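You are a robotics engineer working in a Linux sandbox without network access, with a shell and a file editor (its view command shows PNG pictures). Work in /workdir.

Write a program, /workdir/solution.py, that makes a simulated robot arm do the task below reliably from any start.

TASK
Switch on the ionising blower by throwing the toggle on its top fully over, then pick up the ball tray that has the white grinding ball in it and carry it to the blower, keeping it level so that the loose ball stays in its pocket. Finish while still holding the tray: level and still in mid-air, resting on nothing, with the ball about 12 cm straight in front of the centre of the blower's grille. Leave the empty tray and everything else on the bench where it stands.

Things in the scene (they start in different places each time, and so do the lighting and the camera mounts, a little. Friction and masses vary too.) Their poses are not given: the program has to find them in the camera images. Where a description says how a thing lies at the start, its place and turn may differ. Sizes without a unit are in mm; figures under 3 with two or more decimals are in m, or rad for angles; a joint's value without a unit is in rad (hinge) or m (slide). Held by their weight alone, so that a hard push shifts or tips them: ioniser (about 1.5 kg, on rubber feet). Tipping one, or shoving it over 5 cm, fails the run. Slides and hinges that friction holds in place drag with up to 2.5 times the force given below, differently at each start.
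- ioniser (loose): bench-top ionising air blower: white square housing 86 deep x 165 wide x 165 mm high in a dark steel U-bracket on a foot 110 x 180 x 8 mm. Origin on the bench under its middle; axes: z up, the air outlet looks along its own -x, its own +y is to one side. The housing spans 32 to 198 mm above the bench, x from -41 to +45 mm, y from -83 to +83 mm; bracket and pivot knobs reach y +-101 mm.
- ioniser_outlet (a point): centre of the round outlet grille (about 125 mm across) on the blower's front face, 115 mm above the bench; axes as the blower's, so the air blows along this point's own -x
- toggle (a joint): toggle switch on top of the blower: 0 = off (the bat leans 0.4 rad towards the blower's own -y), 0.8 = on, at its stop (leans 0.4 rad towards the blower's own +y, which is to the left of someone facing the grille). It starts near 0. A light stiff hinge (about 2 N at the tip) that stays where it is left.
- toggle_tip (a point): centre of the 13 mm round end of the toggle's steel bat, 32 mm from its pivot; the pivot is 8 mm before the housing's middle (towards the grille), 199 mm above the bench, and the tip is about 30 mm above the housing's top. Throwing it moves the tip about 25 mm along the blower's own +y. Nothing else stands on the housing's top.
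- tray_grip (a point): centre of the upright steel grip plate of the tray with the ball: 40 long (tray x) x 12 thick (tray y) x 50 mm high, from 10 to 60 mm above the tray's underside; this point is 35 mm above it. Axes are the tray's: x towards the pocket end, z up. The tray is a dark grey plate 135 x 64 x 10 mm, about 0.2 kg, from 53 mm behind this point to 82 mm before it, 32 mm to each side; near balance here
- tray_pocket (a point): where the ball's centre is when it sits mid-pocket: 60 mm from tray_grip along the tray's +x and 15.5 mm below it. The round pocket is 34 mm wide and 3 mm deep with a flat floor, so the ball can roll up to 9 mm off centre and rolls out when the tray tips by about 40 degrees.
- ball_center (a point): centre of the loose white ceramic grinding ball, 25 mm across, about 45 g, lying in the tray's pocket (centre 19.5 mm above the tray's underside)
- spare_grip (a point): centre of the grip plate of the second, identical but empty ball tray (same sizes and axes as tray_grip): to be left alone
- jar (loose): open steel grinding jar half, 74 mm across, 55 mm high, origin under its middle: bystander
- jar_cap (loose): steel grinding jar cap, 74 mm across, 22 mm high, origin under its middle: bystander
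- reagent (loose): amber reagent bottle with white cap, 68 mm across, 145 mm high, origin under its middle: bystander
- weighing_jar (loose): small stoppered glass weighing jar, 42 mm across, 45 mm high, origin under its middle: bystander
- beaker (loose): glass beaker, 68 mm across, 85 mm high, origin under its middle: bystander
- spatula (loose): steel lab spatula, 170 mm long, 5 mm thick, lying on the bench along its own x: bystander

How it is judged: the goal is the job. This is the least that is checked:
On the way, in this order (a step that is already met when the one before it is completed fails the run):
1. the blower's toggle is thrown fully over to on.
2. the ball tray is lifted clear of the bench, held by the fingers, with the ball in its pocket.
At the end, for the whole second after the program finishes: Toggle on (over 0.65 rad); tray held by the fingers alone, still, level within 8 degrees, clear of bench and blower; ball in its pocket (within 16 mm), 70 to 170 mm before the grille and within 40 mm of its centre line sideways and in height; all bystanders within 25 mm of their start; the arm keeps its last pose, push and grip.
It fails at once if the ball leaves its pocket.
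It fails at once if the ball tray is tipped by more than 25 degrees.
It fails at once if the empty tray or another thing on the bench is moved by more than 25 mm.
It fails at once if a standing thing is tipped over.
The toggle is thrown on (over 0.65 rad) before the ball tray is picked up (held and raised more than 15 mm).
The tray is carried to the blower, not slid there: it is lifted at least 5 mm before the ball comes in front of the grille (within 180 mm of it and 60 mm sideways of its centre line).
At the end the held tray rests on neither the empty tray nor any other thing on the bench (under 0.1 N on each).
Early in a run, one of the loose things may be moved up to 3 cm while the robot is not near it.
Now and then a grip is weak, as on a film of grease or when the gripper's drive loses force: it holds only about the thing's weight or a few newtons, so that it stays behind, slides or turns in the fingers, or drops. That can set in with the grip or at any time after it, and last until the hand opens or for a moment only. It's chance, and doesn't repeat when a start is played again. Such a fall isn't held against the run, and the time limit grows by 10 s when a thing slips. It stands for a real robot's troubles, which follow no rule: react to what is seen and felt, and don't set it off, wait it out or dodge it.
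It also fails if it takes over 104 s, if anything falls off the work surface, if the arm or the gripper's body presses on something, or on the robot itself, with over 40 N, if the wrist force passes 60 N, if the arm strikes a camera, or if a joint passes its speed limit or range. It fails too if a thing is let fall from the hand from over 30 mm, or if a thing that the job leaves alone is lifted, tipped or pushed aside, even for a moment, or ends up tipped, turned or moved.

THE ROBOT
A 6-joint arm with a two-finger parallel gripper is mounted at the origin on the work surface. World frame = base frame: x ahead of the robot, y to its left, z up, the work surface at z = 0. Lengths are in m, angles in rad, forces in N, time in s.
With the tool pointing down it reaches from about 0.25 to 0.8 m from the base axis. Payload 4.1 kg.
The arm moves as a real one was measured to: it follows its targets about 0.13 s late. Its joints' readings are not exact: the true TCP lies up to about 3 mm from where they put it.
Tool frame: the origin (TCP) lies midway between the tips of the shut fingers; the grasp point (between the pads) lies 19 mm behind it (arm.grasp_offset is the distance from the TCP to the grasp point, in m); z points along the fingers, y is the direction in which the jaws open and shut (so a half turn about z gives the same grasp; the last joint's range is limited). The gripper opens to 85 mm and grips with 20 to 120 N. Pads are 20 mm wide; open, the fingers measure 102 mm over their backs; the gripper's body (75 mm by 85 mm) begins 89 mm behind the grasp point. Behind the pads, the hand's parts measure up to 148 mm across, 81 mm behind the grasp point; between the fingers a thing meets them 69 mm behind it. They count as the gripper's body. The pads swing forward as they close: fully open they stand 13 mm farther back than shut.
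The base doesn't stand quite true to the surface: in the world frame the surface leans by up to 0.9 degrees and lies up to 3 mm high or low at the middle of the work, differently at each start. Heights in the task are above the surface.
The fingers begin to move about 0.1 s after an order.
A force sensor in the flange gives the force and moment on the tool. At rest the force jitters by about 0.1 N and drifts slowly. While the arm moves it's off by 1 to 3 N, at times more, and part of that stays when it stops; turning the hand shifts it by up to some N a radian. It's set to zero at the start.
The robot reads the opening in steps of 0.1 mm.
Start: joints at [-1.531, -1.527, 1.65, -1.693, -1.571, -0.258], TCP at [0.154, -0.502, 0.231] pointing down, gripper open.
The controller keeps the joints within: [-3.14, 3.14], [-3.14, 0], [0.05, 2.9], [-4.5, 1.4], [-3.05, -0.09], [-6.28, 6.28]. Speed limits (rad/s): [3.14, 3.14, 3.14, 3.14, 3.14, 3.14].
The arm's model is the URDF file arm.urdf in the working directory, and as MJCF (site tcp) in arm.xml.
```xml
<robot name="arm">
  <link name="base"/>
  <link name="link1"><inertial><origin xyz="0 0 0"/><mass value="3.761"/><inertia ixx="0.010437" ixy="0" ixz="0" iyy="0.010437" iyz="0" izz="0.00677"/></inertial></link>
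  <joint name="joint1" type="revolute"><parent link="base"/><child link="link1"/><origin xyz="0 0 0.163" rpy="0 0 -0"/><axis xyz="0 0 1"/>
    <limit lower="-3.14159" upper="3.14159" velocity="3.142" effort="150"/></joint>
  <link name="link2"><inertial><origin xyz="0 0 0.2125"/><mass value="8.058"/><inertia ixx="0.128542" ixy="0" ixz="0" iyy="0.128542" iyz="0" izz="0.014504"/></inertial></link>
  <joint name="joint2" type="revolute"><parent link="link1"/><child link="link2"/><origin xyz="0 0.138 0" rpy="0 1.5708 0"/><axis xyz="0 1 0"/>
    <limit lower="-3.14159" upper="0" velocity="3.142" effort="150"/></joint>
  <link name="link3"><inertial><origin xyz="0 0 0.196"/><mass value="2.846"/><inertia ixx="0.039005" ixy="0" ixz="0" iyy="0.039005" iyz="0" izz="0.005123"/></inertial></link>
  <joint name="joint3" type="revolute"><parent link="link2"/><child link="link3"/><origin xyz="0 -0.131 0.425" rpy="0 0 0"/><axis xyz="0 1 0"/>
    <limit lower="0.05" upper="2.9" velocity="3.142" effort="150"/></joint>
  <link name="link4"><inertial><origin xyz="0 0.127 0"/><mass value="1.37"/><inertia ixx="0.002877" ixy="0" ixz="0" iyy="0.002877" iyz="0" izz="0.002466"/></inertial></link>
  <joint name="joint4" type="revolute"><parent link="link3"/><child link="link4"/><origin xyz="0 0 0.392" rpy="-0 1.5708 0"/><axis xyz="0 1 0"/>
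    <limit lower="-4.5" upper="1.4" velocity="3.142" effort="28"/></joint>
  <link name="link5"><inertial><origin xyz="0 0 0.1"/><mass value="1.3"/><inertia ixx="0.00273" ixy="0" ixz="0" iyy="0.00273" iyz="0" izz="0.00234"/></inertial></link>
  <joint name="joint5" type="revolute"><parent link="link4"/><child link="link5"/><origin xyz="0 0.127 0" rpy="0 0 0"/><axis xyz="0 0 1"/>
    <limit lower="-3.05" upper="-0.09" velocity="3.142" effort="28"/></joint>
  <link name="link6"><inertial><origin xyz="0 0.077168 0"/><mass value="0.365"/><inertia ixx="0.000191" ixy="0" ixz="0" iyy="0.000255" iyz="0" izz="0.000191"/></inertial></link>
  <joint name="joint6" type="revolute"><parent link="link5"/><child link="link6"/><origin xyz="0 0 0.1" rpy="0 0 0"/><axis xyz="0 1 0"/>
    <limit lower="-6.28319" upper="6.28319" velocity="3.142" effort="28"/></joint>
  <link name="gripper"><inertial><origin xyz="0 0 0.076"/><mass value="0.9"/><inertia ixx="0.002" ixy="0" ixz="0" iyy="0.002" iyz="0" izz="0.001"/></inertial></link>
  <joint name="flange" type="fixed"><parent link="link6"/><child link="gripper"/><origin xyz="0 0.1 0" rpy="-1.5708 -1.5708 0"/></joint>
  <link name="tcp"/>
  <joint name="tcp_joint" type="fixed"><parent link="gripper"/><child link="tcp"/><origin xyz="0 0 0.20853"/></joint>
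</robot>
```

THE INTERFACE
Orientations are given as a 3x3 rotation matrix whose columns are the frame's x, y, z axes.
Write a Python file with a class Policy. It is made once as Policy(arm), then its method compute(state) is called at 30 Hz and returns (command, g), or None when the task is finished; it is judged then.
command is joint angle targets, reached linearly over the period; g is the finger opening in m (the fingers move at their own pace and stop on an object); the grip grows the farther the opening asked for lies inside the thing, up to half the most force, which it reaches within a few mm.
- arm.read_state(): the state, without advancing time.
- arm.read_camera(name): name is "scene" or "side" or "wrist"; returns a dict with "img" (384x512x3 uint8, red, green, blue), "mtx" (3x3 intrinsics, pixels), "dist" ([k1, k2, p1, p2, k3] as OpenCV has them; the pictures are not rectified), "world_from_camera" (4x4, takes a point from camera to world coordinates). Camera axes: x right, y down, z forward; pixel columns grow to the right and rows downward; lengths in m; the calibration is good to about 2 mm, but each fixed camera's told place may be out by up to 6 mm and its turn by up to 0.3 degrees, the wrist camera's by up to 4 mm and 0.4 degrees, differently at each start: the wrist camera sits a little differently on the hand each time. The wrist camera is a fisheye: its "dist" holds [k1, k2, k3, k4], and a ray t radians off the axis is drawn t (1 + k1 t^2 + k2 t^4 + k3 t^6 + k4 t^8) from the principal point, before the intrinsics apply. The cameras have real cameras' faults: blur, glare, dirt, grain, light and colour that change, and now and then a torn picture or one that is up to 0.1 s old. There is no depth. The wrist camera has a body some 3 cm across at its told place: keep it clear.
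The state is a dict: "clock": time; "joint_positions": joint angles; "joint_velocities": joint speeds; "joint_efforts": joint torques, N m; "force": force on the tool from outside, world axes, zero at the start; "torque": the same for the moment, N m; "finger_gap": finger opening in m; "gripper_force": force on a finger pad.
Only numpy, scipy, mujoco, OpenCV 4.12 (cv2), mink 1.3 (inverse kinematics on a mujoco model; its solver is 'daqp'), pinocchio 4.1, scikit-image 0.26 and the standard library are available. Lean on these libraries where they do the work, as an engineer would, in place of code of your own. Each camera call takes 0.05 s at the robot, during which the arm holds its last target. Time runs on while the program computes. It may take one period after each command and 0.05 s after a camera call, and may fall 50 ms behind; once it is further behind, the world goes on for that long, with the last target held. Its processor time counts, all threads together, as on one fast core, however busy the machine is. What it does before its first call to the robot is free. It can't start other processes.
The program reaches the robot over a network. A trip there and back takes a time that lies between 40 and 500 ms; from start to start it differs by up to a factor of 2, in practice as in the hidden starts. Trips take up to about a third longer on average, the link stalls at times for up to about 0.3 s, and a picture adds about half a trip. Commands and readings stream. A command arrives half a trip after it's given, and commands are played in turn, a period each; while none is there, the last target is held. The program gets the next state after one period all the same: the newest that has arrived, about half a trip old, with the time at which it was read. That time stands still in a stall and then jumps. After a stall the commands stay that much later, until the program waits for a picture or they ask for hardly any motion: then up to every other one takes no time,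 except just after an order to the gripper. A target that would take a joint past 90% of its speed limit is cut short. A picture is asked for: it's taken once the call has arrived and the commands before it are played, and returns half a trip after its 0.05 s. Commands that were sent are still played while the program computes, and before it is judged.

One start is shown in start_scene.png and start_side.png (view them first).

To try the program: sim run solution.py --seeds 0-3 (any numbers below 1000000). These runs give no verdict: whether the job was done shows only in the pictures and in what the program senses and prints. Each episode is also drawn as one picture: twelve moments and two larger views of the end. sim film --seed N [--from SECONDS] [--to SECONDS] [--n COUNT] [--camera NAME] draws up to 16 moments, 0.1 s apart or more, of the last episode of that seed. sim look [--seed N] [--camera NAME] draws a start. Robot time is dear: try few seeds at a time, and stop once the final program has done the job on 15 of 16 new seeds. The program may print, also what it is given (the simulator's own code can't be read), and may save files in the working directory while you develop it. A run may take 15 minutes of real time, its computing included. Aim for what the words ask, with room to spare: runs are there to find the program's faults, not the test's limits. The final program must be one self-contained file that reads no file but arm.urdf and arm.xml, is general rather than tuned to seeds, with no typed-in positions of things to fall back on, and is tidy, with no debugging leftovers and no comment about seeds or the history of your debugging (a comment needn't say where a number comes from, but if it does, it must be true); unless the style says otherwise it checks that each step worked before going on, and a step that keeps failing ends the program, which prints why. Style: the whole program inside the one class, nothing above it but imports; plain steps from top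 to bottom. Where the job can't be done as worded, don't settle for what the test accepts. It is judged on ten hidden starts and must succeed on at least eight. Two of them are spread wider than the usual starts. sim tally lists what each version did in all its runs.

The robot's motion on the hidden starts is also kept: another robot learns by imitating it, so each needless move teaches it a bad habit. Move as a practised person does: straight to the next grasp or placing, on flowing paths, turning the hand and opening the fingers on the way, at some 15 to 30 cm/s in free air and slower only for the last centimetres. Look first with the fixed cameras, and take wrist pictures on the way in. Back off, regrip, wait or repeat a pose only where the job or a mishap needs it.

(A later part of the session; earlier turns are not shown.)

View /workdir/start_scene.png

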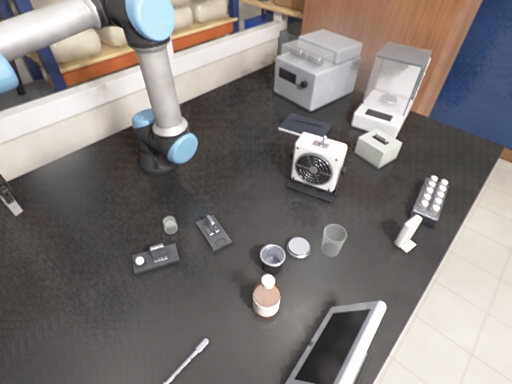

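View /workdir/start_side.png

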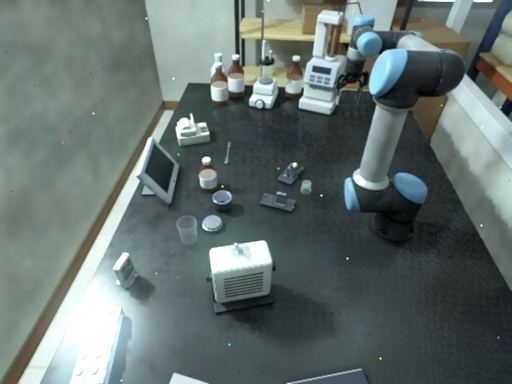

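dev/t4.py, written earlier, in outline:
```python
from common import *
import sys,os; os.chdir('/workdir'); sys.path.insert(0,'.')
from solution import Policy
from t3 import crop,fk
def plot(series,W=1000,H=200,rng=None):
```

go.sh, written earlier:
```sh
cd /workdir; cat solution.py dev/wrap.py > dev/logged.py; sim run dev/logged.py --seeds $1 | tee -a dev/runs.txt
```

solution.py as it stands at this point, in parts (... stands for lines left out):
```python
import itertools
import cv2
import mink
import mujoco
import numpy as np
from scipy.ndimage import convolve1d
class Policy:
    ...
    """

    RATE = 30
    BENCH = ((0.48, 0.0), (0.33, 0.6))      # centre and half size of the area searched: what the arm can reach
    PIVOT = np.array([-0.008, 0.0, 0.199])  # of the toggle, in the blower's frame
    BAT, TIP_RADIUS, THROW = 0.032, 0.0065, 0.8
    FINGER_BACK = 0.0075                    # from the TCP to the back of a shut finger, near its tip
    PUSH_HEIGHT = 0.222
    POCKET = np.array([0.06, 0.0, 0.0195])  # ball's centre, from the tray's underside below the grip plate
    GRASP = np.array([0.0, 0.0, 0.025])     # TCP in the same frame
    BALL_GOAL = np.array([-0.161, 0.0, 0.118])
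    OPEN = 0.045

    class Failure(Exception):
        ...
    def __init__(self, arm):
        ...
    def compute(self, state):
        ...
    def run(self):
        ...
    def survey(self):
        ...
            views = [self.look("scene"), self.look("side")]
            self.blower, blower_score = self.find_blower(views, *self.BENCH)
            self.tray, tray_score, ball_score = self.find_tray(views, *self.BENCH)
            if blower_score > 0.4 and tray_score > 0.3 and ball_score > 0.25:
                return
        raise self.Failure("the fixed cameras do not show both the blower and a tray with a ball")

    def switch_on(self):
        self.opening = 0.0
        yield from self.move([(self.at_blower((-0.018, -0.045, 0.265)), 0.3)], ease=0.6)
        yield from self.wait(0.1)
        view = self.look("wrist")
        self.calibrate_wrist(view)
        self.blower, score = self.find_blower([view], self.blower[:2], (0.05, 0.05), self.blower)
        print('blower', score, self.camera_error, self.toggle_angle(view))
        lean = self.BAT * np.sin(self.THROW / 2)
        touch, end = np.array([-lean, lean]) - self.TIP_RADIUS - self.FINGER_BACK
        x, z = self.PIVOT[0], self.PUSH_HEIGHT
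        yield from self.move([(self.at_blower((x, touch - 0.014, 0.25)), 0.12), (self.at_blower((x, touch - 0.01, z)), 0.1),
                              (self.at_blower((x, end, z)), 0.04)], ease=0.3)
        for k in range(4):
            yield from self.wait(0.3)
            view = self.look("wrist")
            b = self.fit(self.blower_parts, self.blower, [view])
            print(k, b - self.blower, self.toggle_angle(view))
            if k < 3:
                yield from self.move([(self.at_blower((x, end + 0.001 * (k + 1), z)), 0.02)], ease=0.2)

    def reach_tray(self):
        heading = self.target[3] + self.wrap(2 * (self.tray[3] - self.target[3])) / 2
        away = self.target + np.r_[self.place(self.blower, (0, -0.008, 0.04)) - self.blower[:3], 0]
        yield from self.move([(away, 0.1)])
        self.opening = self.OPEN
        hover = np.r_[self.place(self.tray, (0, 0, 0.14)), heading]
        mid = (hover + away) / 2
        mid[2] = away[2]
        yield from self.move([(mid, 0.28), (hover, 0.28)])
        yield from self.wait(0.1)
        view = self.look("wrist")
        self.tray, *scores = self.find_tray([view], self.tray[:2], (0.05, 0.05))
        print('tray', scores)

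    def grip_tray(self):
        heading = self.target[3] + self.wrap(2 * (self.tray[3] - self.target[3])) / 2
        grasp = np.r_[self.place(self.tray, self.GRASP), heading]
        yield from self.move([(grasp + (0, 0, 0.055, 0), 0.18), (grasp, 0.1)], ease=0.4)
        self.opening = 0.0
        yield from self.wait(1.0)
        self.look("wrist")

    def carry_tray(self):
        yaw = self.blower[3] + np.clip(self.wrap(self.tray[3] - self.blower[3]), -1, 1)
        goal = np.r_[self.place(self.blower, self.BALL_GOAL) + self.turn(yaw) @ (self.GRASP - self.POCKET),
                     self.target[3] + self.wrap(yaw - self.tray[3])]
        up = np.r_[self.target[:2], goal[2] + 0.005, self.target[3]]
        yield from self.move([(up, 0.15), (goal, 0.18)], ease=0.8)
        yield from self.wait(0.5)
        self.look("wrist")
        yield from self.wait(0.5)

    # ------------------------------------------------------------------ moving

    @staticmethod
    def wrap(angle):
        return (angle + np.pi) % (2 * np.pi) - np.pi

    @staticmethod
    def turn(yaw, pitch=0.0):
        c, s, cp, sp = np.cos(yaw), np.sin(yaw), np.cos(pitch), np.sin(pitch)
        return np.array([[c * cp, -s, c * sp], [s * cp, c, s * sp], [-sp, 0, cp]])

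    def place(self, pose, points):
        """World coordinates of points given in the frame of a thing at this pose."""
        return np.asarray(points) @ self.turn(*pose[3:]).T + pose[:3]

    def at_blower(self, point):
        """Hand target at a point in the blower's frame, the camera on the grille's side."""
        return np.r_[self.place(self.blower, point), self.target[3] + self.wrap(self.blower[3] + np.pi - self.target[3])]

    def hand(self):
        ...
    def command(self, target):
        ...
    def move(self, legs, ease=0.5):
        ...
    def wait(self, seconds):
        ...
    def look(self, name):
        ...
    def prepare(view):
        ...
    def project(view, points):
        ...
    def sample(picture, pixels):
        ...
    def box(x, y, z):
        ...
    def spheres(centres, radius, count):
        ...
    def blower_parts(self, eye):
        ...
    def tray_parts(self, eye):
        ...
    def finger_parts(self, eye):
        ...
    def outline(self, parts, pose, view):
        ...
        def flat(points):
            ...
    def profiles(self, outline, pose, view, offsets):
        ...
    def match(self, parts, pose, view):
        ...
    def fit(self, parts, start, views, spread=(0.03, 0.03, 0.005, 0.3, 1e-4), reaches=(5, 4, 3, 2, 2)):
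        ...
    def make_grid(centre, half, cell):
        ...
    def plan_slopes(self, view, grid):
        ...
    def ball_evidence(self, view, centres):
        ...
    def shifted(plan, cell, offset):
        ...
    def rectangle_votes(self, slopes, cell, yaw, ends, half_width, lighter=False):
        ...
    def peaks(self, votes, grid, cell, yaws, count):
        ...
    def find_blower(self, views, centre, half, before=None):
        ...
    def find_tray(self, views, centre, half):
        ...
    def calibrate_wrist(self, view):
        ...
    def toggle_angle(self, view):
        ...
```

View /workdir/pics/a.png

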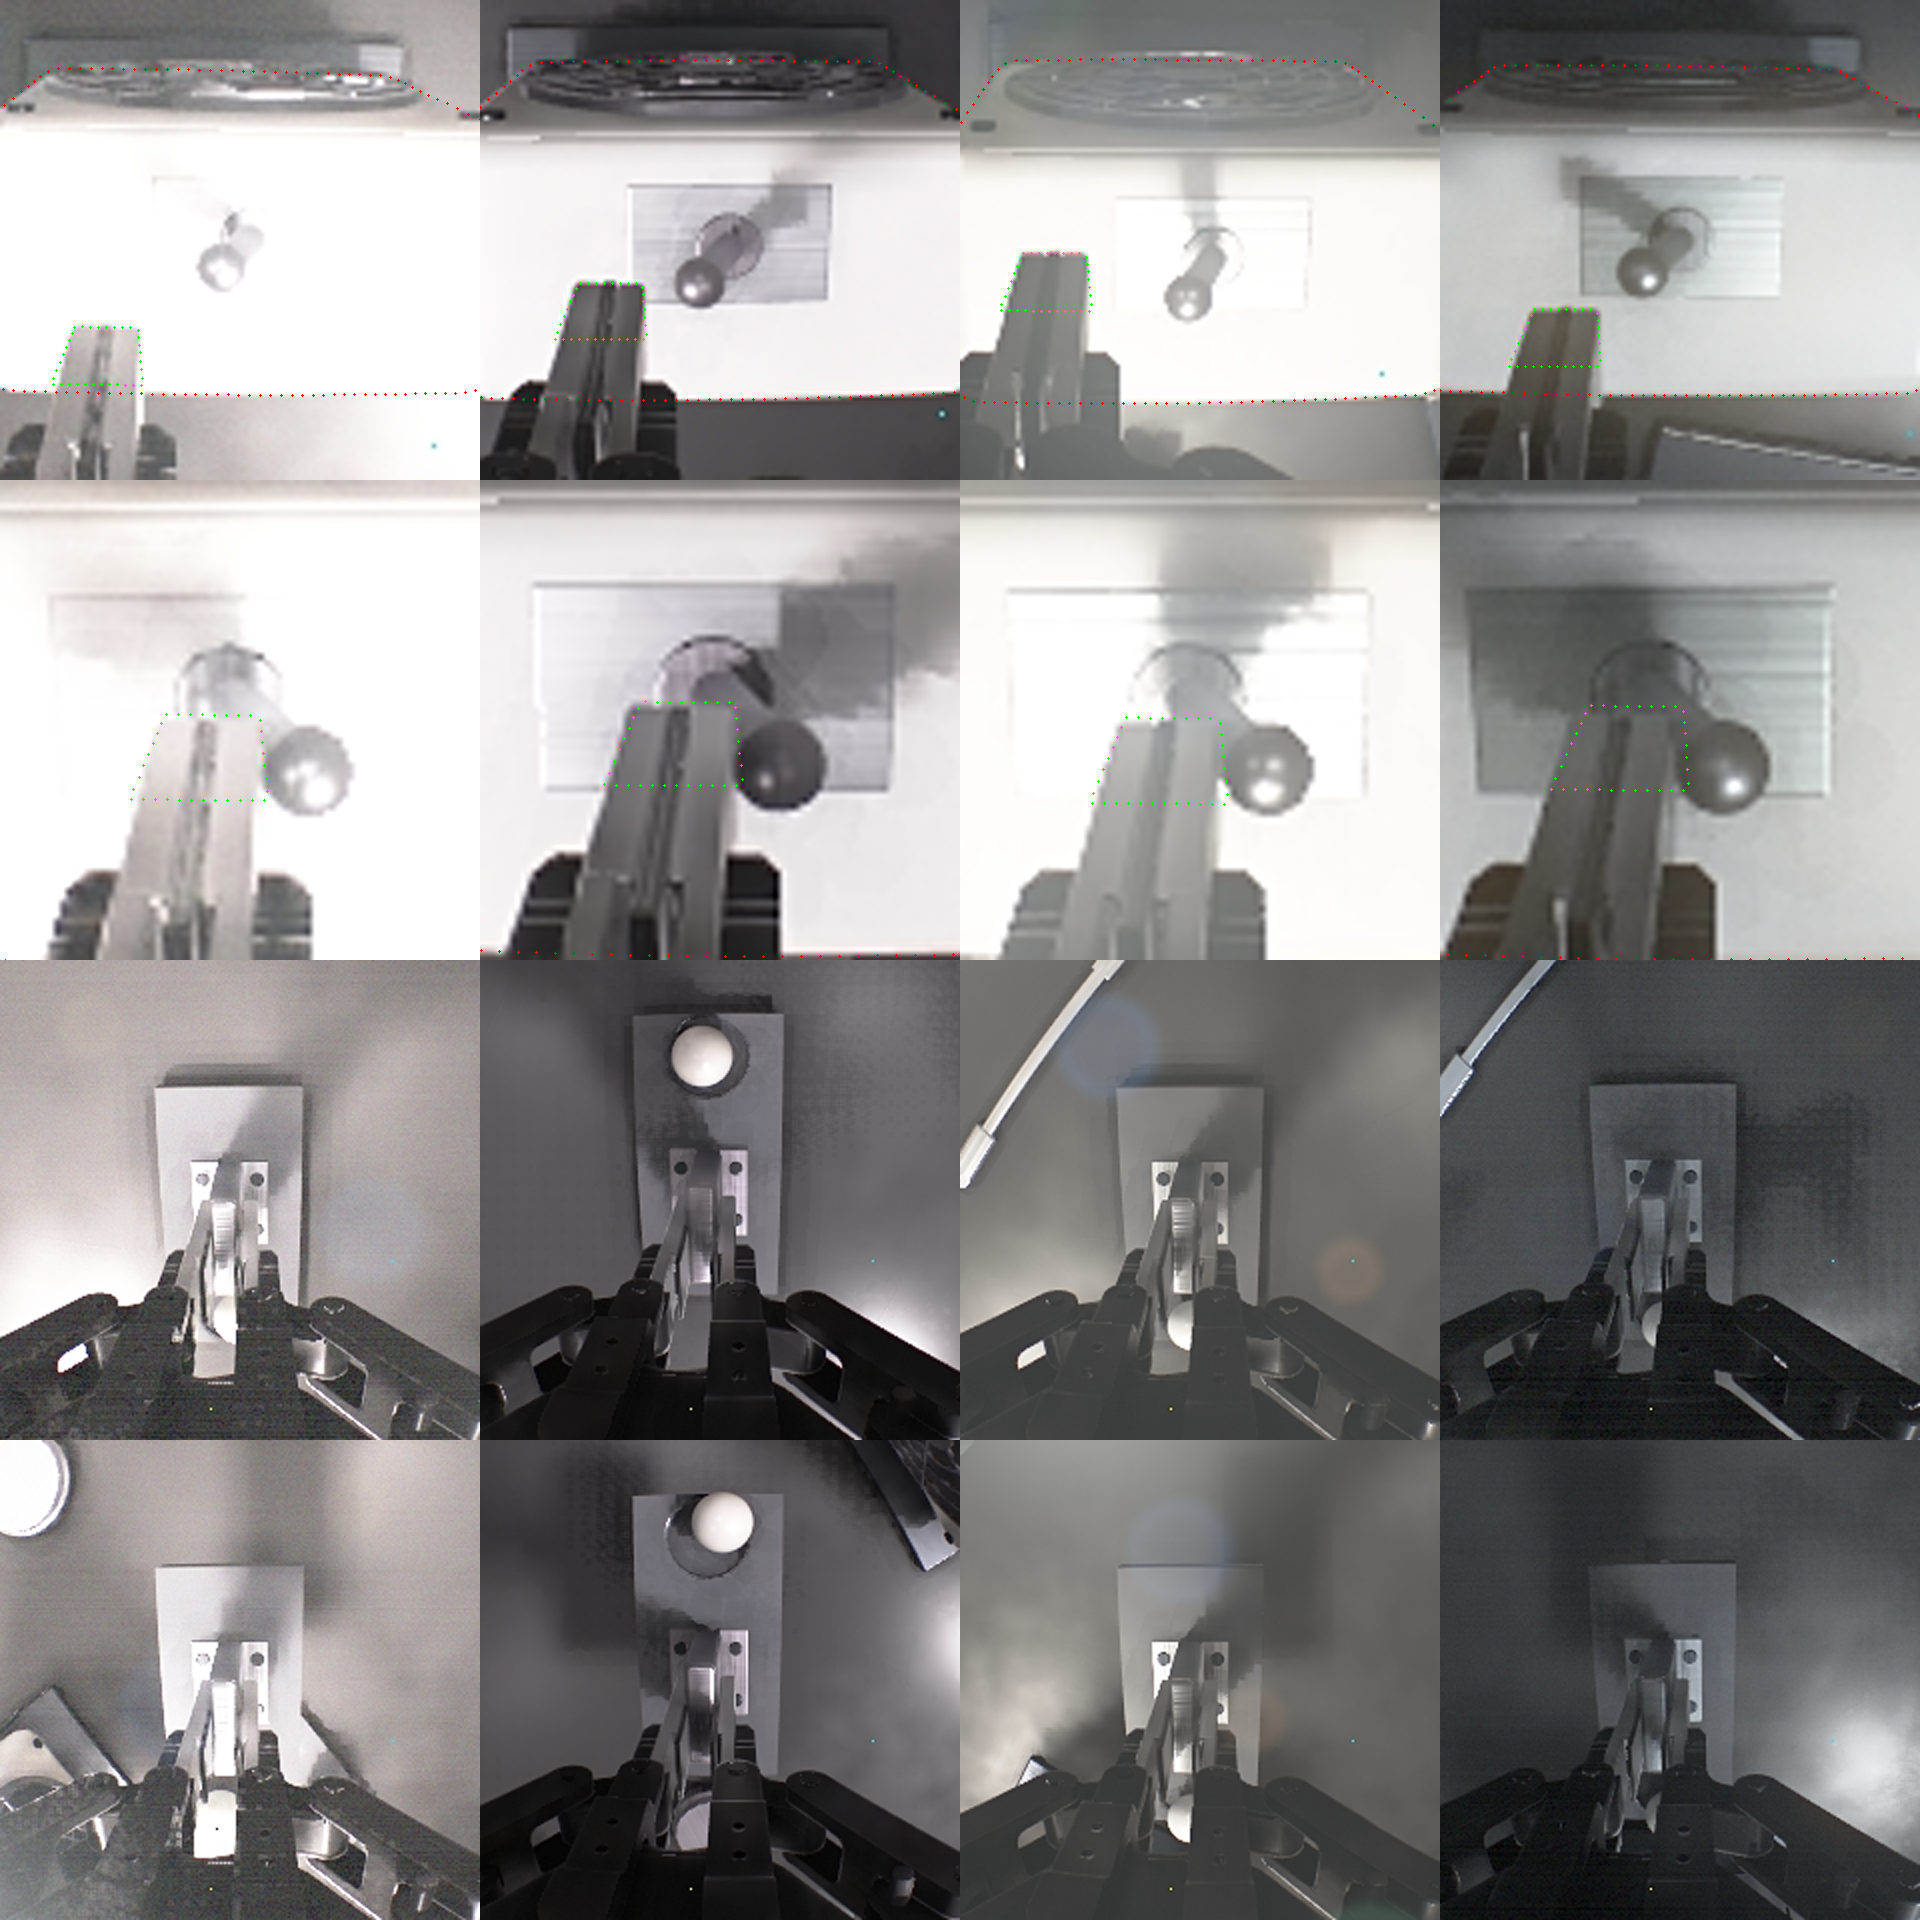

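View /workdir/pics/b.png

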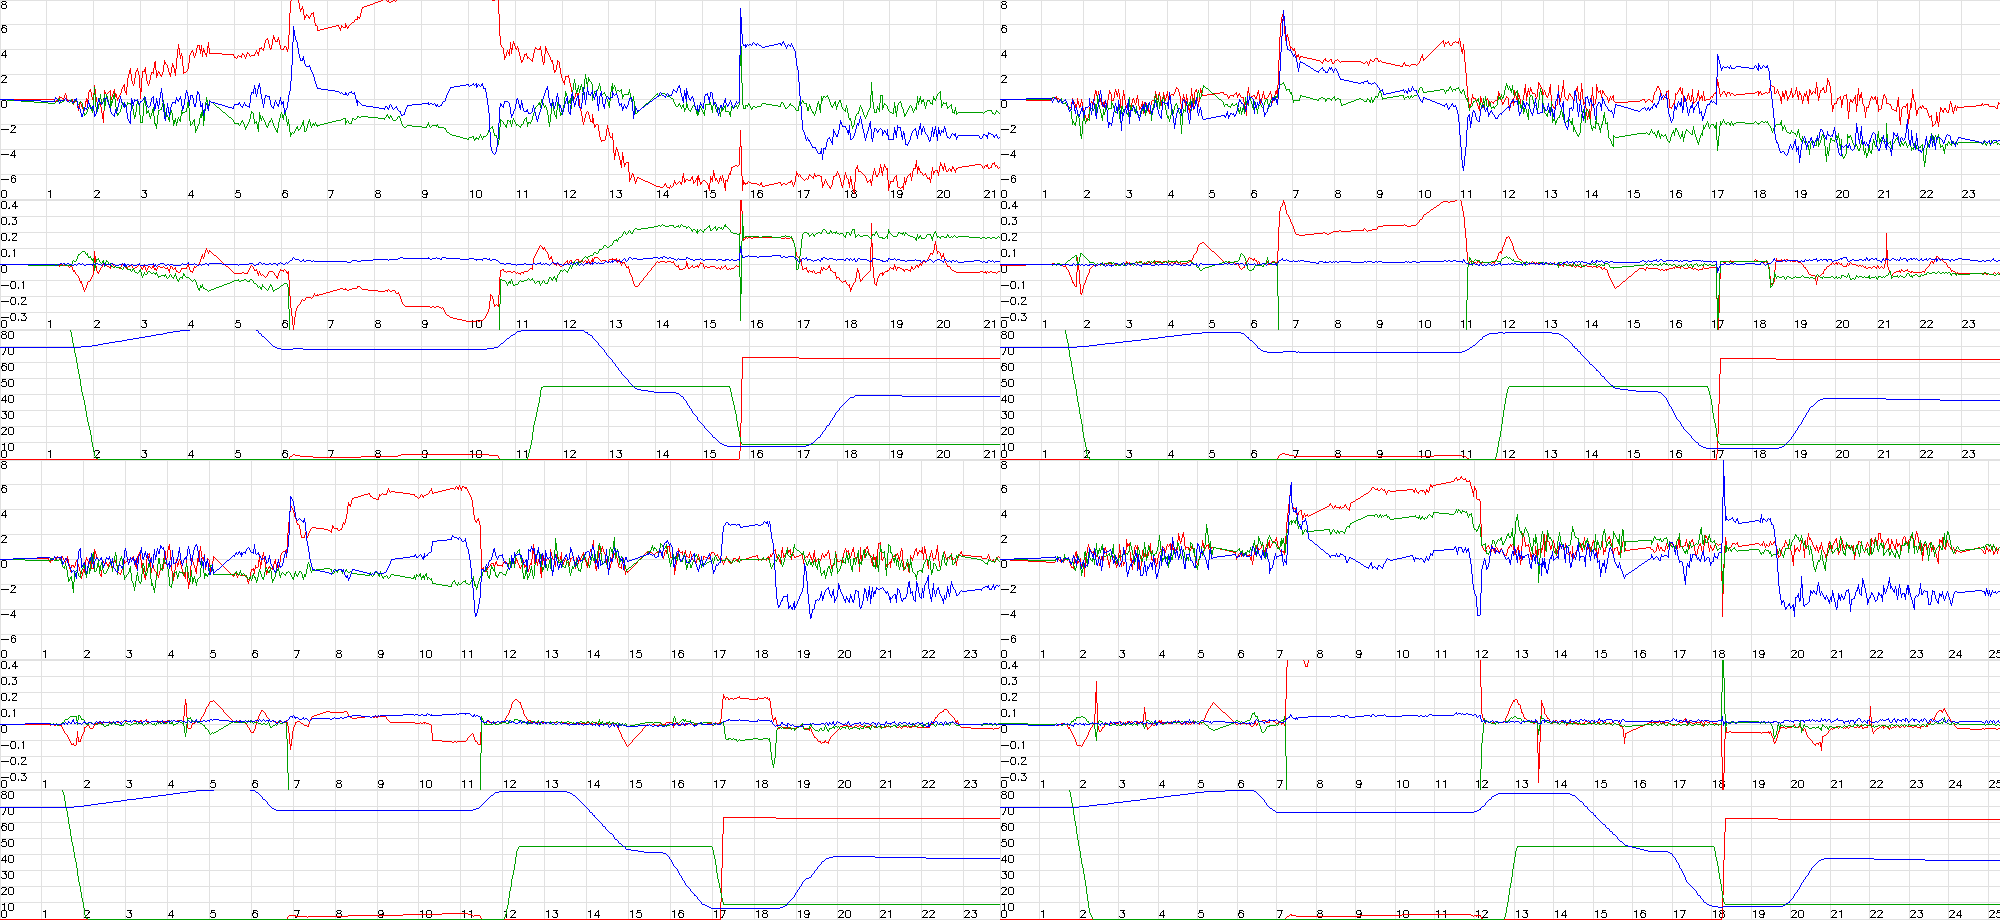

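```bash
cd /workdir; python - <<'E'
s=open('solution.py').read()
a=s.index("    def switch_on(self):"); b=s.index("    # ------------------------------------------------------------------ moving")
s=s[:a]+'''    def switch_on(self):
        """Push the toggle over with the back of the shut fingers."""
        self.opening = 0.0
        yield from self.move([(self.at_blower((-0.02, -0.04, 0.262)), 0.29)], ease=0.6)
        yield from self.wait(0.1)
        for _ in range(4):
            view = self.look("wrist")
            self.calibrate_wrist(view)
            pose, score = self.find_blower([view], self.blower[:2], (0.05, 0.05), self.blower)
            if score > 0.35:
                self.blower = pose
                break
        else:
            raise self.Failure("the wrist camera does not show the blower")
        print('blower', score, self.camera_error, self.toggle_angle(view))

        lean = self.BAT * np.sin(self.THROW / 2)
        start, end = np.array([-lean - 0.008, lean + 0.001]) - self.TIP_RADIUS - self.FINGER_BACK
        x, z = self.PIVOT[0], self.PUSH_HEIGHT
        # The finger rises with the bat's end over the first half of the throw, so that it doesn't rub.
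        legs = [((x, start - 0.004, z + 0.022), 0.12), ((x, start - 0.002, z - 0.006), 0.1),
                ((x, start + 0.008, z - 0.005), 0.05), ((x, end - 0.012, z), 0.04), ((x, end, z), 0.035)]
        for _ in range(4):
            yield from self.move([(self.at_blower(point), speed) for point, speed in legs], ease=0.27)
            yield from self.wait(0.15)
            angle, score = self.toggle_angle(self.look("wrist"))
            print('toggle', angle, score)
            if score > 0.4 and angle > self.THROW - 0.05:
                return
            if score > 0.4:
                end += min(self.BAT * (self.THROW - angle), 0.003)
            legs = [((x, end, z), 0.02)]
        raise self.Failure("the toggle is not seen to be fully over")

    def reach_tray(self):
        heading = self.target[3] + self.wrap(2 * (self.tray[3] - self.target[3])) / 2
        back = self.at_blower((self.PIVOT[0], -0.01, self.PUSH_HEIGHT + 0.002))
        out = self.at_blower((-0.06, -0.012, self.PUSH_HEIGHT + 0.025))
        hover = np.r_[self.place(self.tray, (0, 0, 0.14)), heading]
        mid = out + 0.4 * (hover - out)
        mid[2] = out[2]
        for _ in self.move([(back, 0.04), (out, 0.18), (mid, 0.29), (hover, 0.29)], ease=0.45):
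            if self.target[2] > out[2] - 0.003:
                self.opening = self.OPEN
            yield _
        yield from self.wait(0.1)
        view = self.look("wrist")
        self.tray, *scores = self.find_tray([view], self.tray[:2], (0.05, 0.05))
        print('tray', scores)

    def grip_tray(self):
        heading = self.target[3] + self.wrap(2 * (self.tray[3] - self.target[3])) / 2
        grasp = np.r_[self.place(self.tray, self.GRASP), heading]
        yield from self.move([(grasp + (0, 0, 0.055, 0), 0.18), (grasp, 0.1)], ease=0.4)
        self.opening = 0.0
        yield from self.wait(0.7)

    def carry_tray(self):
        yaw = self.blower[3] + np.clip(self.wrap(self.tray[3] - self.blower[3]), -1, 1)
        goal = np.r_[self.place(self.blower, self.BALL_GOAL) + self.turn(yaw) @ (self.GRASP - self.POCKET),
                     self.target[3] + self.wrap(yaw - self.tray[3])]
        up = np.r_[self.target[:2], goal[2] + 0.005, self.target[3]]
        yield from self.move([(up, 0.15), (goal, 0.18)], ease=0.8)
        yield from self.wait(0.2)
        self.look("wrist"); self.look("scene"); self.look("side")
        yield from self.wait(0.5)

'''+s[b:]
s=s.replace("PUSH_HEIGHT = 0.222","PUSH_HEIGHT = 0.223")
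open('solution.py','w').write(s)
E
bash dev/go.sh 4-15 | grep -v drawn; cd dev; cat > t5.py <<'E'
from t4 import *
n=int(sys.argv[1]); R=runs()[-n:]
def plots(r):
    S=[x[0] for x in r['tr']]; k=next((i for i,s in enumerate(S) if s['gripper_force']>8 and s['finger_gap']>.004 and r['tr'][i][1][2]<.06),len(S)-200); S=S[k-30:]
    t=np.array([s['clock'] for s in S]); t-=t[0]; g=lambda k:np.array([s[k] for s in S])
    return np.vstack([plot((t,np.c_[g('force')[:,2],g('torque')*20]),rng=(-6,6),W=640,H=140),plot((t,np.c_[g('gripper_force')/5,g('finger_gap')*1000,[fk(q)[2,3]*100 for q in g('joint_positions')]]),rng=(0,16),W=640,H=140)])
save('b.png',[plots(r) for r in R],3)
save('a.png',[crop([p for p in r['pics'] if p[0]=='wrist'][-1][1],[],120,2,(250,200)) for r in R],4)
E
python t5.py 12
```

View /workdir/pics/b.png

View /workdir/pics/a.png

```text
seed 4: ran (21.69 s, 0.62 s of it while the program computed)
  peaks (forces smoothed over 0.04 s; joint_speed as a share of its limit): {'wrist_N': 5.48, 'joint_speed': 0.33}
  printed:
    data/run_1799214121415873487.pkl
    blower 0.6660611312041542 [ 0.0039  0.     -0.    ] (np.float64(0.07999999999999999), np.float64(0.5485157238221505))
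    toggle 0.815 0.8143025769819204
    tray [np.float64(0.770453790582559), np.float32(0.62134326)]
seed 5: ran (19.65 s, 0.62 s of it while the program computed)
  peaks (forces smoothed over 0.04 s; joint_speed as a share of its limit): {'wrist_N': 5.32, 'joint_speed': 0.29}
  printed:
    data/run_1799214121347134488.pkl
    blower 0.417825456675077 [ 0.0013 -0.0012 -0.    ] (np.float64(0.04999999999999999), np.float64(0.8356491943930073))
    toggle 0.83 0.7071285091313028
    tray [np.float64(0.636720435088966), np.float32(0.663401)]
seed 6: ran (19.94 s, 0.65 s of it while the program computed)
  peaks (forces smoothed over 0.04 s; joint_speed as a share of its limit): {'wrist_N': 5.52, 'joint_speed': 0.32}
  printed:
    data/run_1799214121415657667.pkl
    blower 0.6200205461100982 [ 0.0004 -0.001  -0.    ] (np.float64(0.92), np.float64(0.24019116157026565))
    toggle 0.785 0.7547231859242128
    tray [np.float64(0.6376936263643083), np.float32(0.70040464)]
seed 7: ran (19.75 s, 0.57 s of it while the program computed)
  peaks (forces smoothed over 0.04 s; joint_speed as a share of its limit): {'wrist_N': 6.89, 'joint_speed': 0.28}
  printed:
    data/run_1799214121335503989.pkl
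    blower 0.6290274560514499 [ 0.0012  0.0006 -0.    ] (np.float64(0.06499999999999997), np.float64(0.7667405000942613))
    toggle 0.7999999999999999 0.7166383095141811
    tray [np.float64(0.7320935112038383), np.float32(0.67921984)]
seed 8: ran (18.67 s, 0.57 s of it while the program computed)
  peaks (forces smoothed over 0.04 s; joint_speed as a share of its limit): {'wrist_N': 5.96, 'joint_speed': 0.46}
  printed:
    data/run_1799214138902194354.pkl
    blower 0.7635494112533738 [ 0.0008  0.0004 -0.    ] (np.float64(0.10999999999999999), np.float64(0.4521356074177816))
    toggle 0.785 0.8510113653026261
    tray [np.float64(0.7621758770190182), np.float32(0.68408555)]
seed 9: ran (20.52 s, 0.53 s of it while the program computed)
  peaks (forces smoothed over 0.04 s; joint_speed as a share of its limit): {'wrist_N': 4.66, 'joint_speed': 0.29}
  printed:
    data/run_1799214139619456597.pkl
    blower 0.5253509472489566 [ 0.0013 -0.0021 -0.    ] (np.float64(-0.010000000000000009), np.float64(0.48600775897777826))
    toggle 0.7999999999999999 0.7843023316165242
    tray [np.float64(0.6874475044388579), np.float32(0.6828011)]
seed 10: ran (19.47 s, 0.53 s of it while the program computed)
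  peaks (forces smoothed over 0.04 s; joint_speed as a share of its limit): {'wrist_N': 5.6, 'joint_speed': 0.41}
  printed:
    data/run_1799214142196858131.pkl
    blower 0.6490319808780761 [ 0.0004  0.002  -0.    ] (np.float64(0.04999999999999999), np.float64(0.6391291316124506))
    toggle 0.785 0.8278046268380344
    tray [np.float64(0.6158587397053031), np.float32(0.66336185)]
seed 11: ran (20.32 s, 0.57 s of it while the program computed)
  peaks (forces smoothed over 0.04 s; joint_speed as a share of its limit): {'wrist_N': 5.5, 'joint_speed': 0.4}
  printed:
    data/run_1799214145386347382.pkl
    blower 0.6178975511648107 [-0.0002 -0.0018 -0.    ] (np.float64(0.01999999999999999), np.float64(0.5513588542321841))
    toggle 0.785 0.6481735550449734
    tray [np.float64(0.6704066730359534), np.float32(0.67646706)]
seed 12: ran (20.83 s, 0.56 s of it while the program computed)
  peaks (forces smoothed over 0.04 s; joint_speed as a share of its limit): {'wrist_N': 5.01, 'joint_speed': 0.32}
  printed:
    data/run_1799214155941785812.pkl
    blower 0.6807360997971256 [ 0.0028 -0.0003 -0.    ] (np.float64(0.07999999999999999), np.float64(0.45243923744541725))
    toggle 0.755 0.7806730480253812
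    tray [np.float64(0.7400210229989517), np.float32(0.74256074)]
seed 13: ran (20.87 s, 0.56 s of it while the program computed)
  peaks (forces smoothed over 0.04 s; joint_speed as a share of its limit): {'wrist_N': 6.05, 'joint_speed': 0.32}
  printed:
    data/run_1799214159207230787.pkl
    blower 0.6616680778988219 [ 0.0013 -0.0025 -0.    ] (np.float64(0.035), np.float64(0.9290612074020498))
    toggle 0.785 0.8776299473790794
    tray [np.float64(0.7863758893034821), np.float32(0.7014833)]
seed 14: ran (17.51 s, 0.55 s of it while the program computed)
  peaks (forces smoothed over 0.04 s; joint_speed as a share of its limit): {'wrist_N': 6.1, 'joint_speed': 0.32}
  printed:
    data/run_1799214161019876174.pkl
    blower 0.7982566634279853 [-0.0002 -0.0015 -0.    ] (np.float64(0.04999999999999999), np.float64(0.5607061141673255))
    toggle 0.77 0.670858334918273
    tray [np.float64(0.7354300630930726), np.float32(0.68686694)]
seed 15: ran (19.9 s, 0.54 s of it while the program computed)
  peaks (forces smoothed over 0.04 s; joint_speed as a share of its limit): {'wrist_N': 4.98, 'joint_speed': 0.31}
  printed:
    data/run_1799214162229824029.pkl
    blower 0.7217004633125993 [ 0.0012  0.003  -0.    ] (np.float64(0.01999999999999999), np.float64(0.44158300286117436))
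    toggle 0.785 0.5297238388428113
    tray [np.float64(0.7200454772410673), np.float32(0.6342569)]
12 run
```

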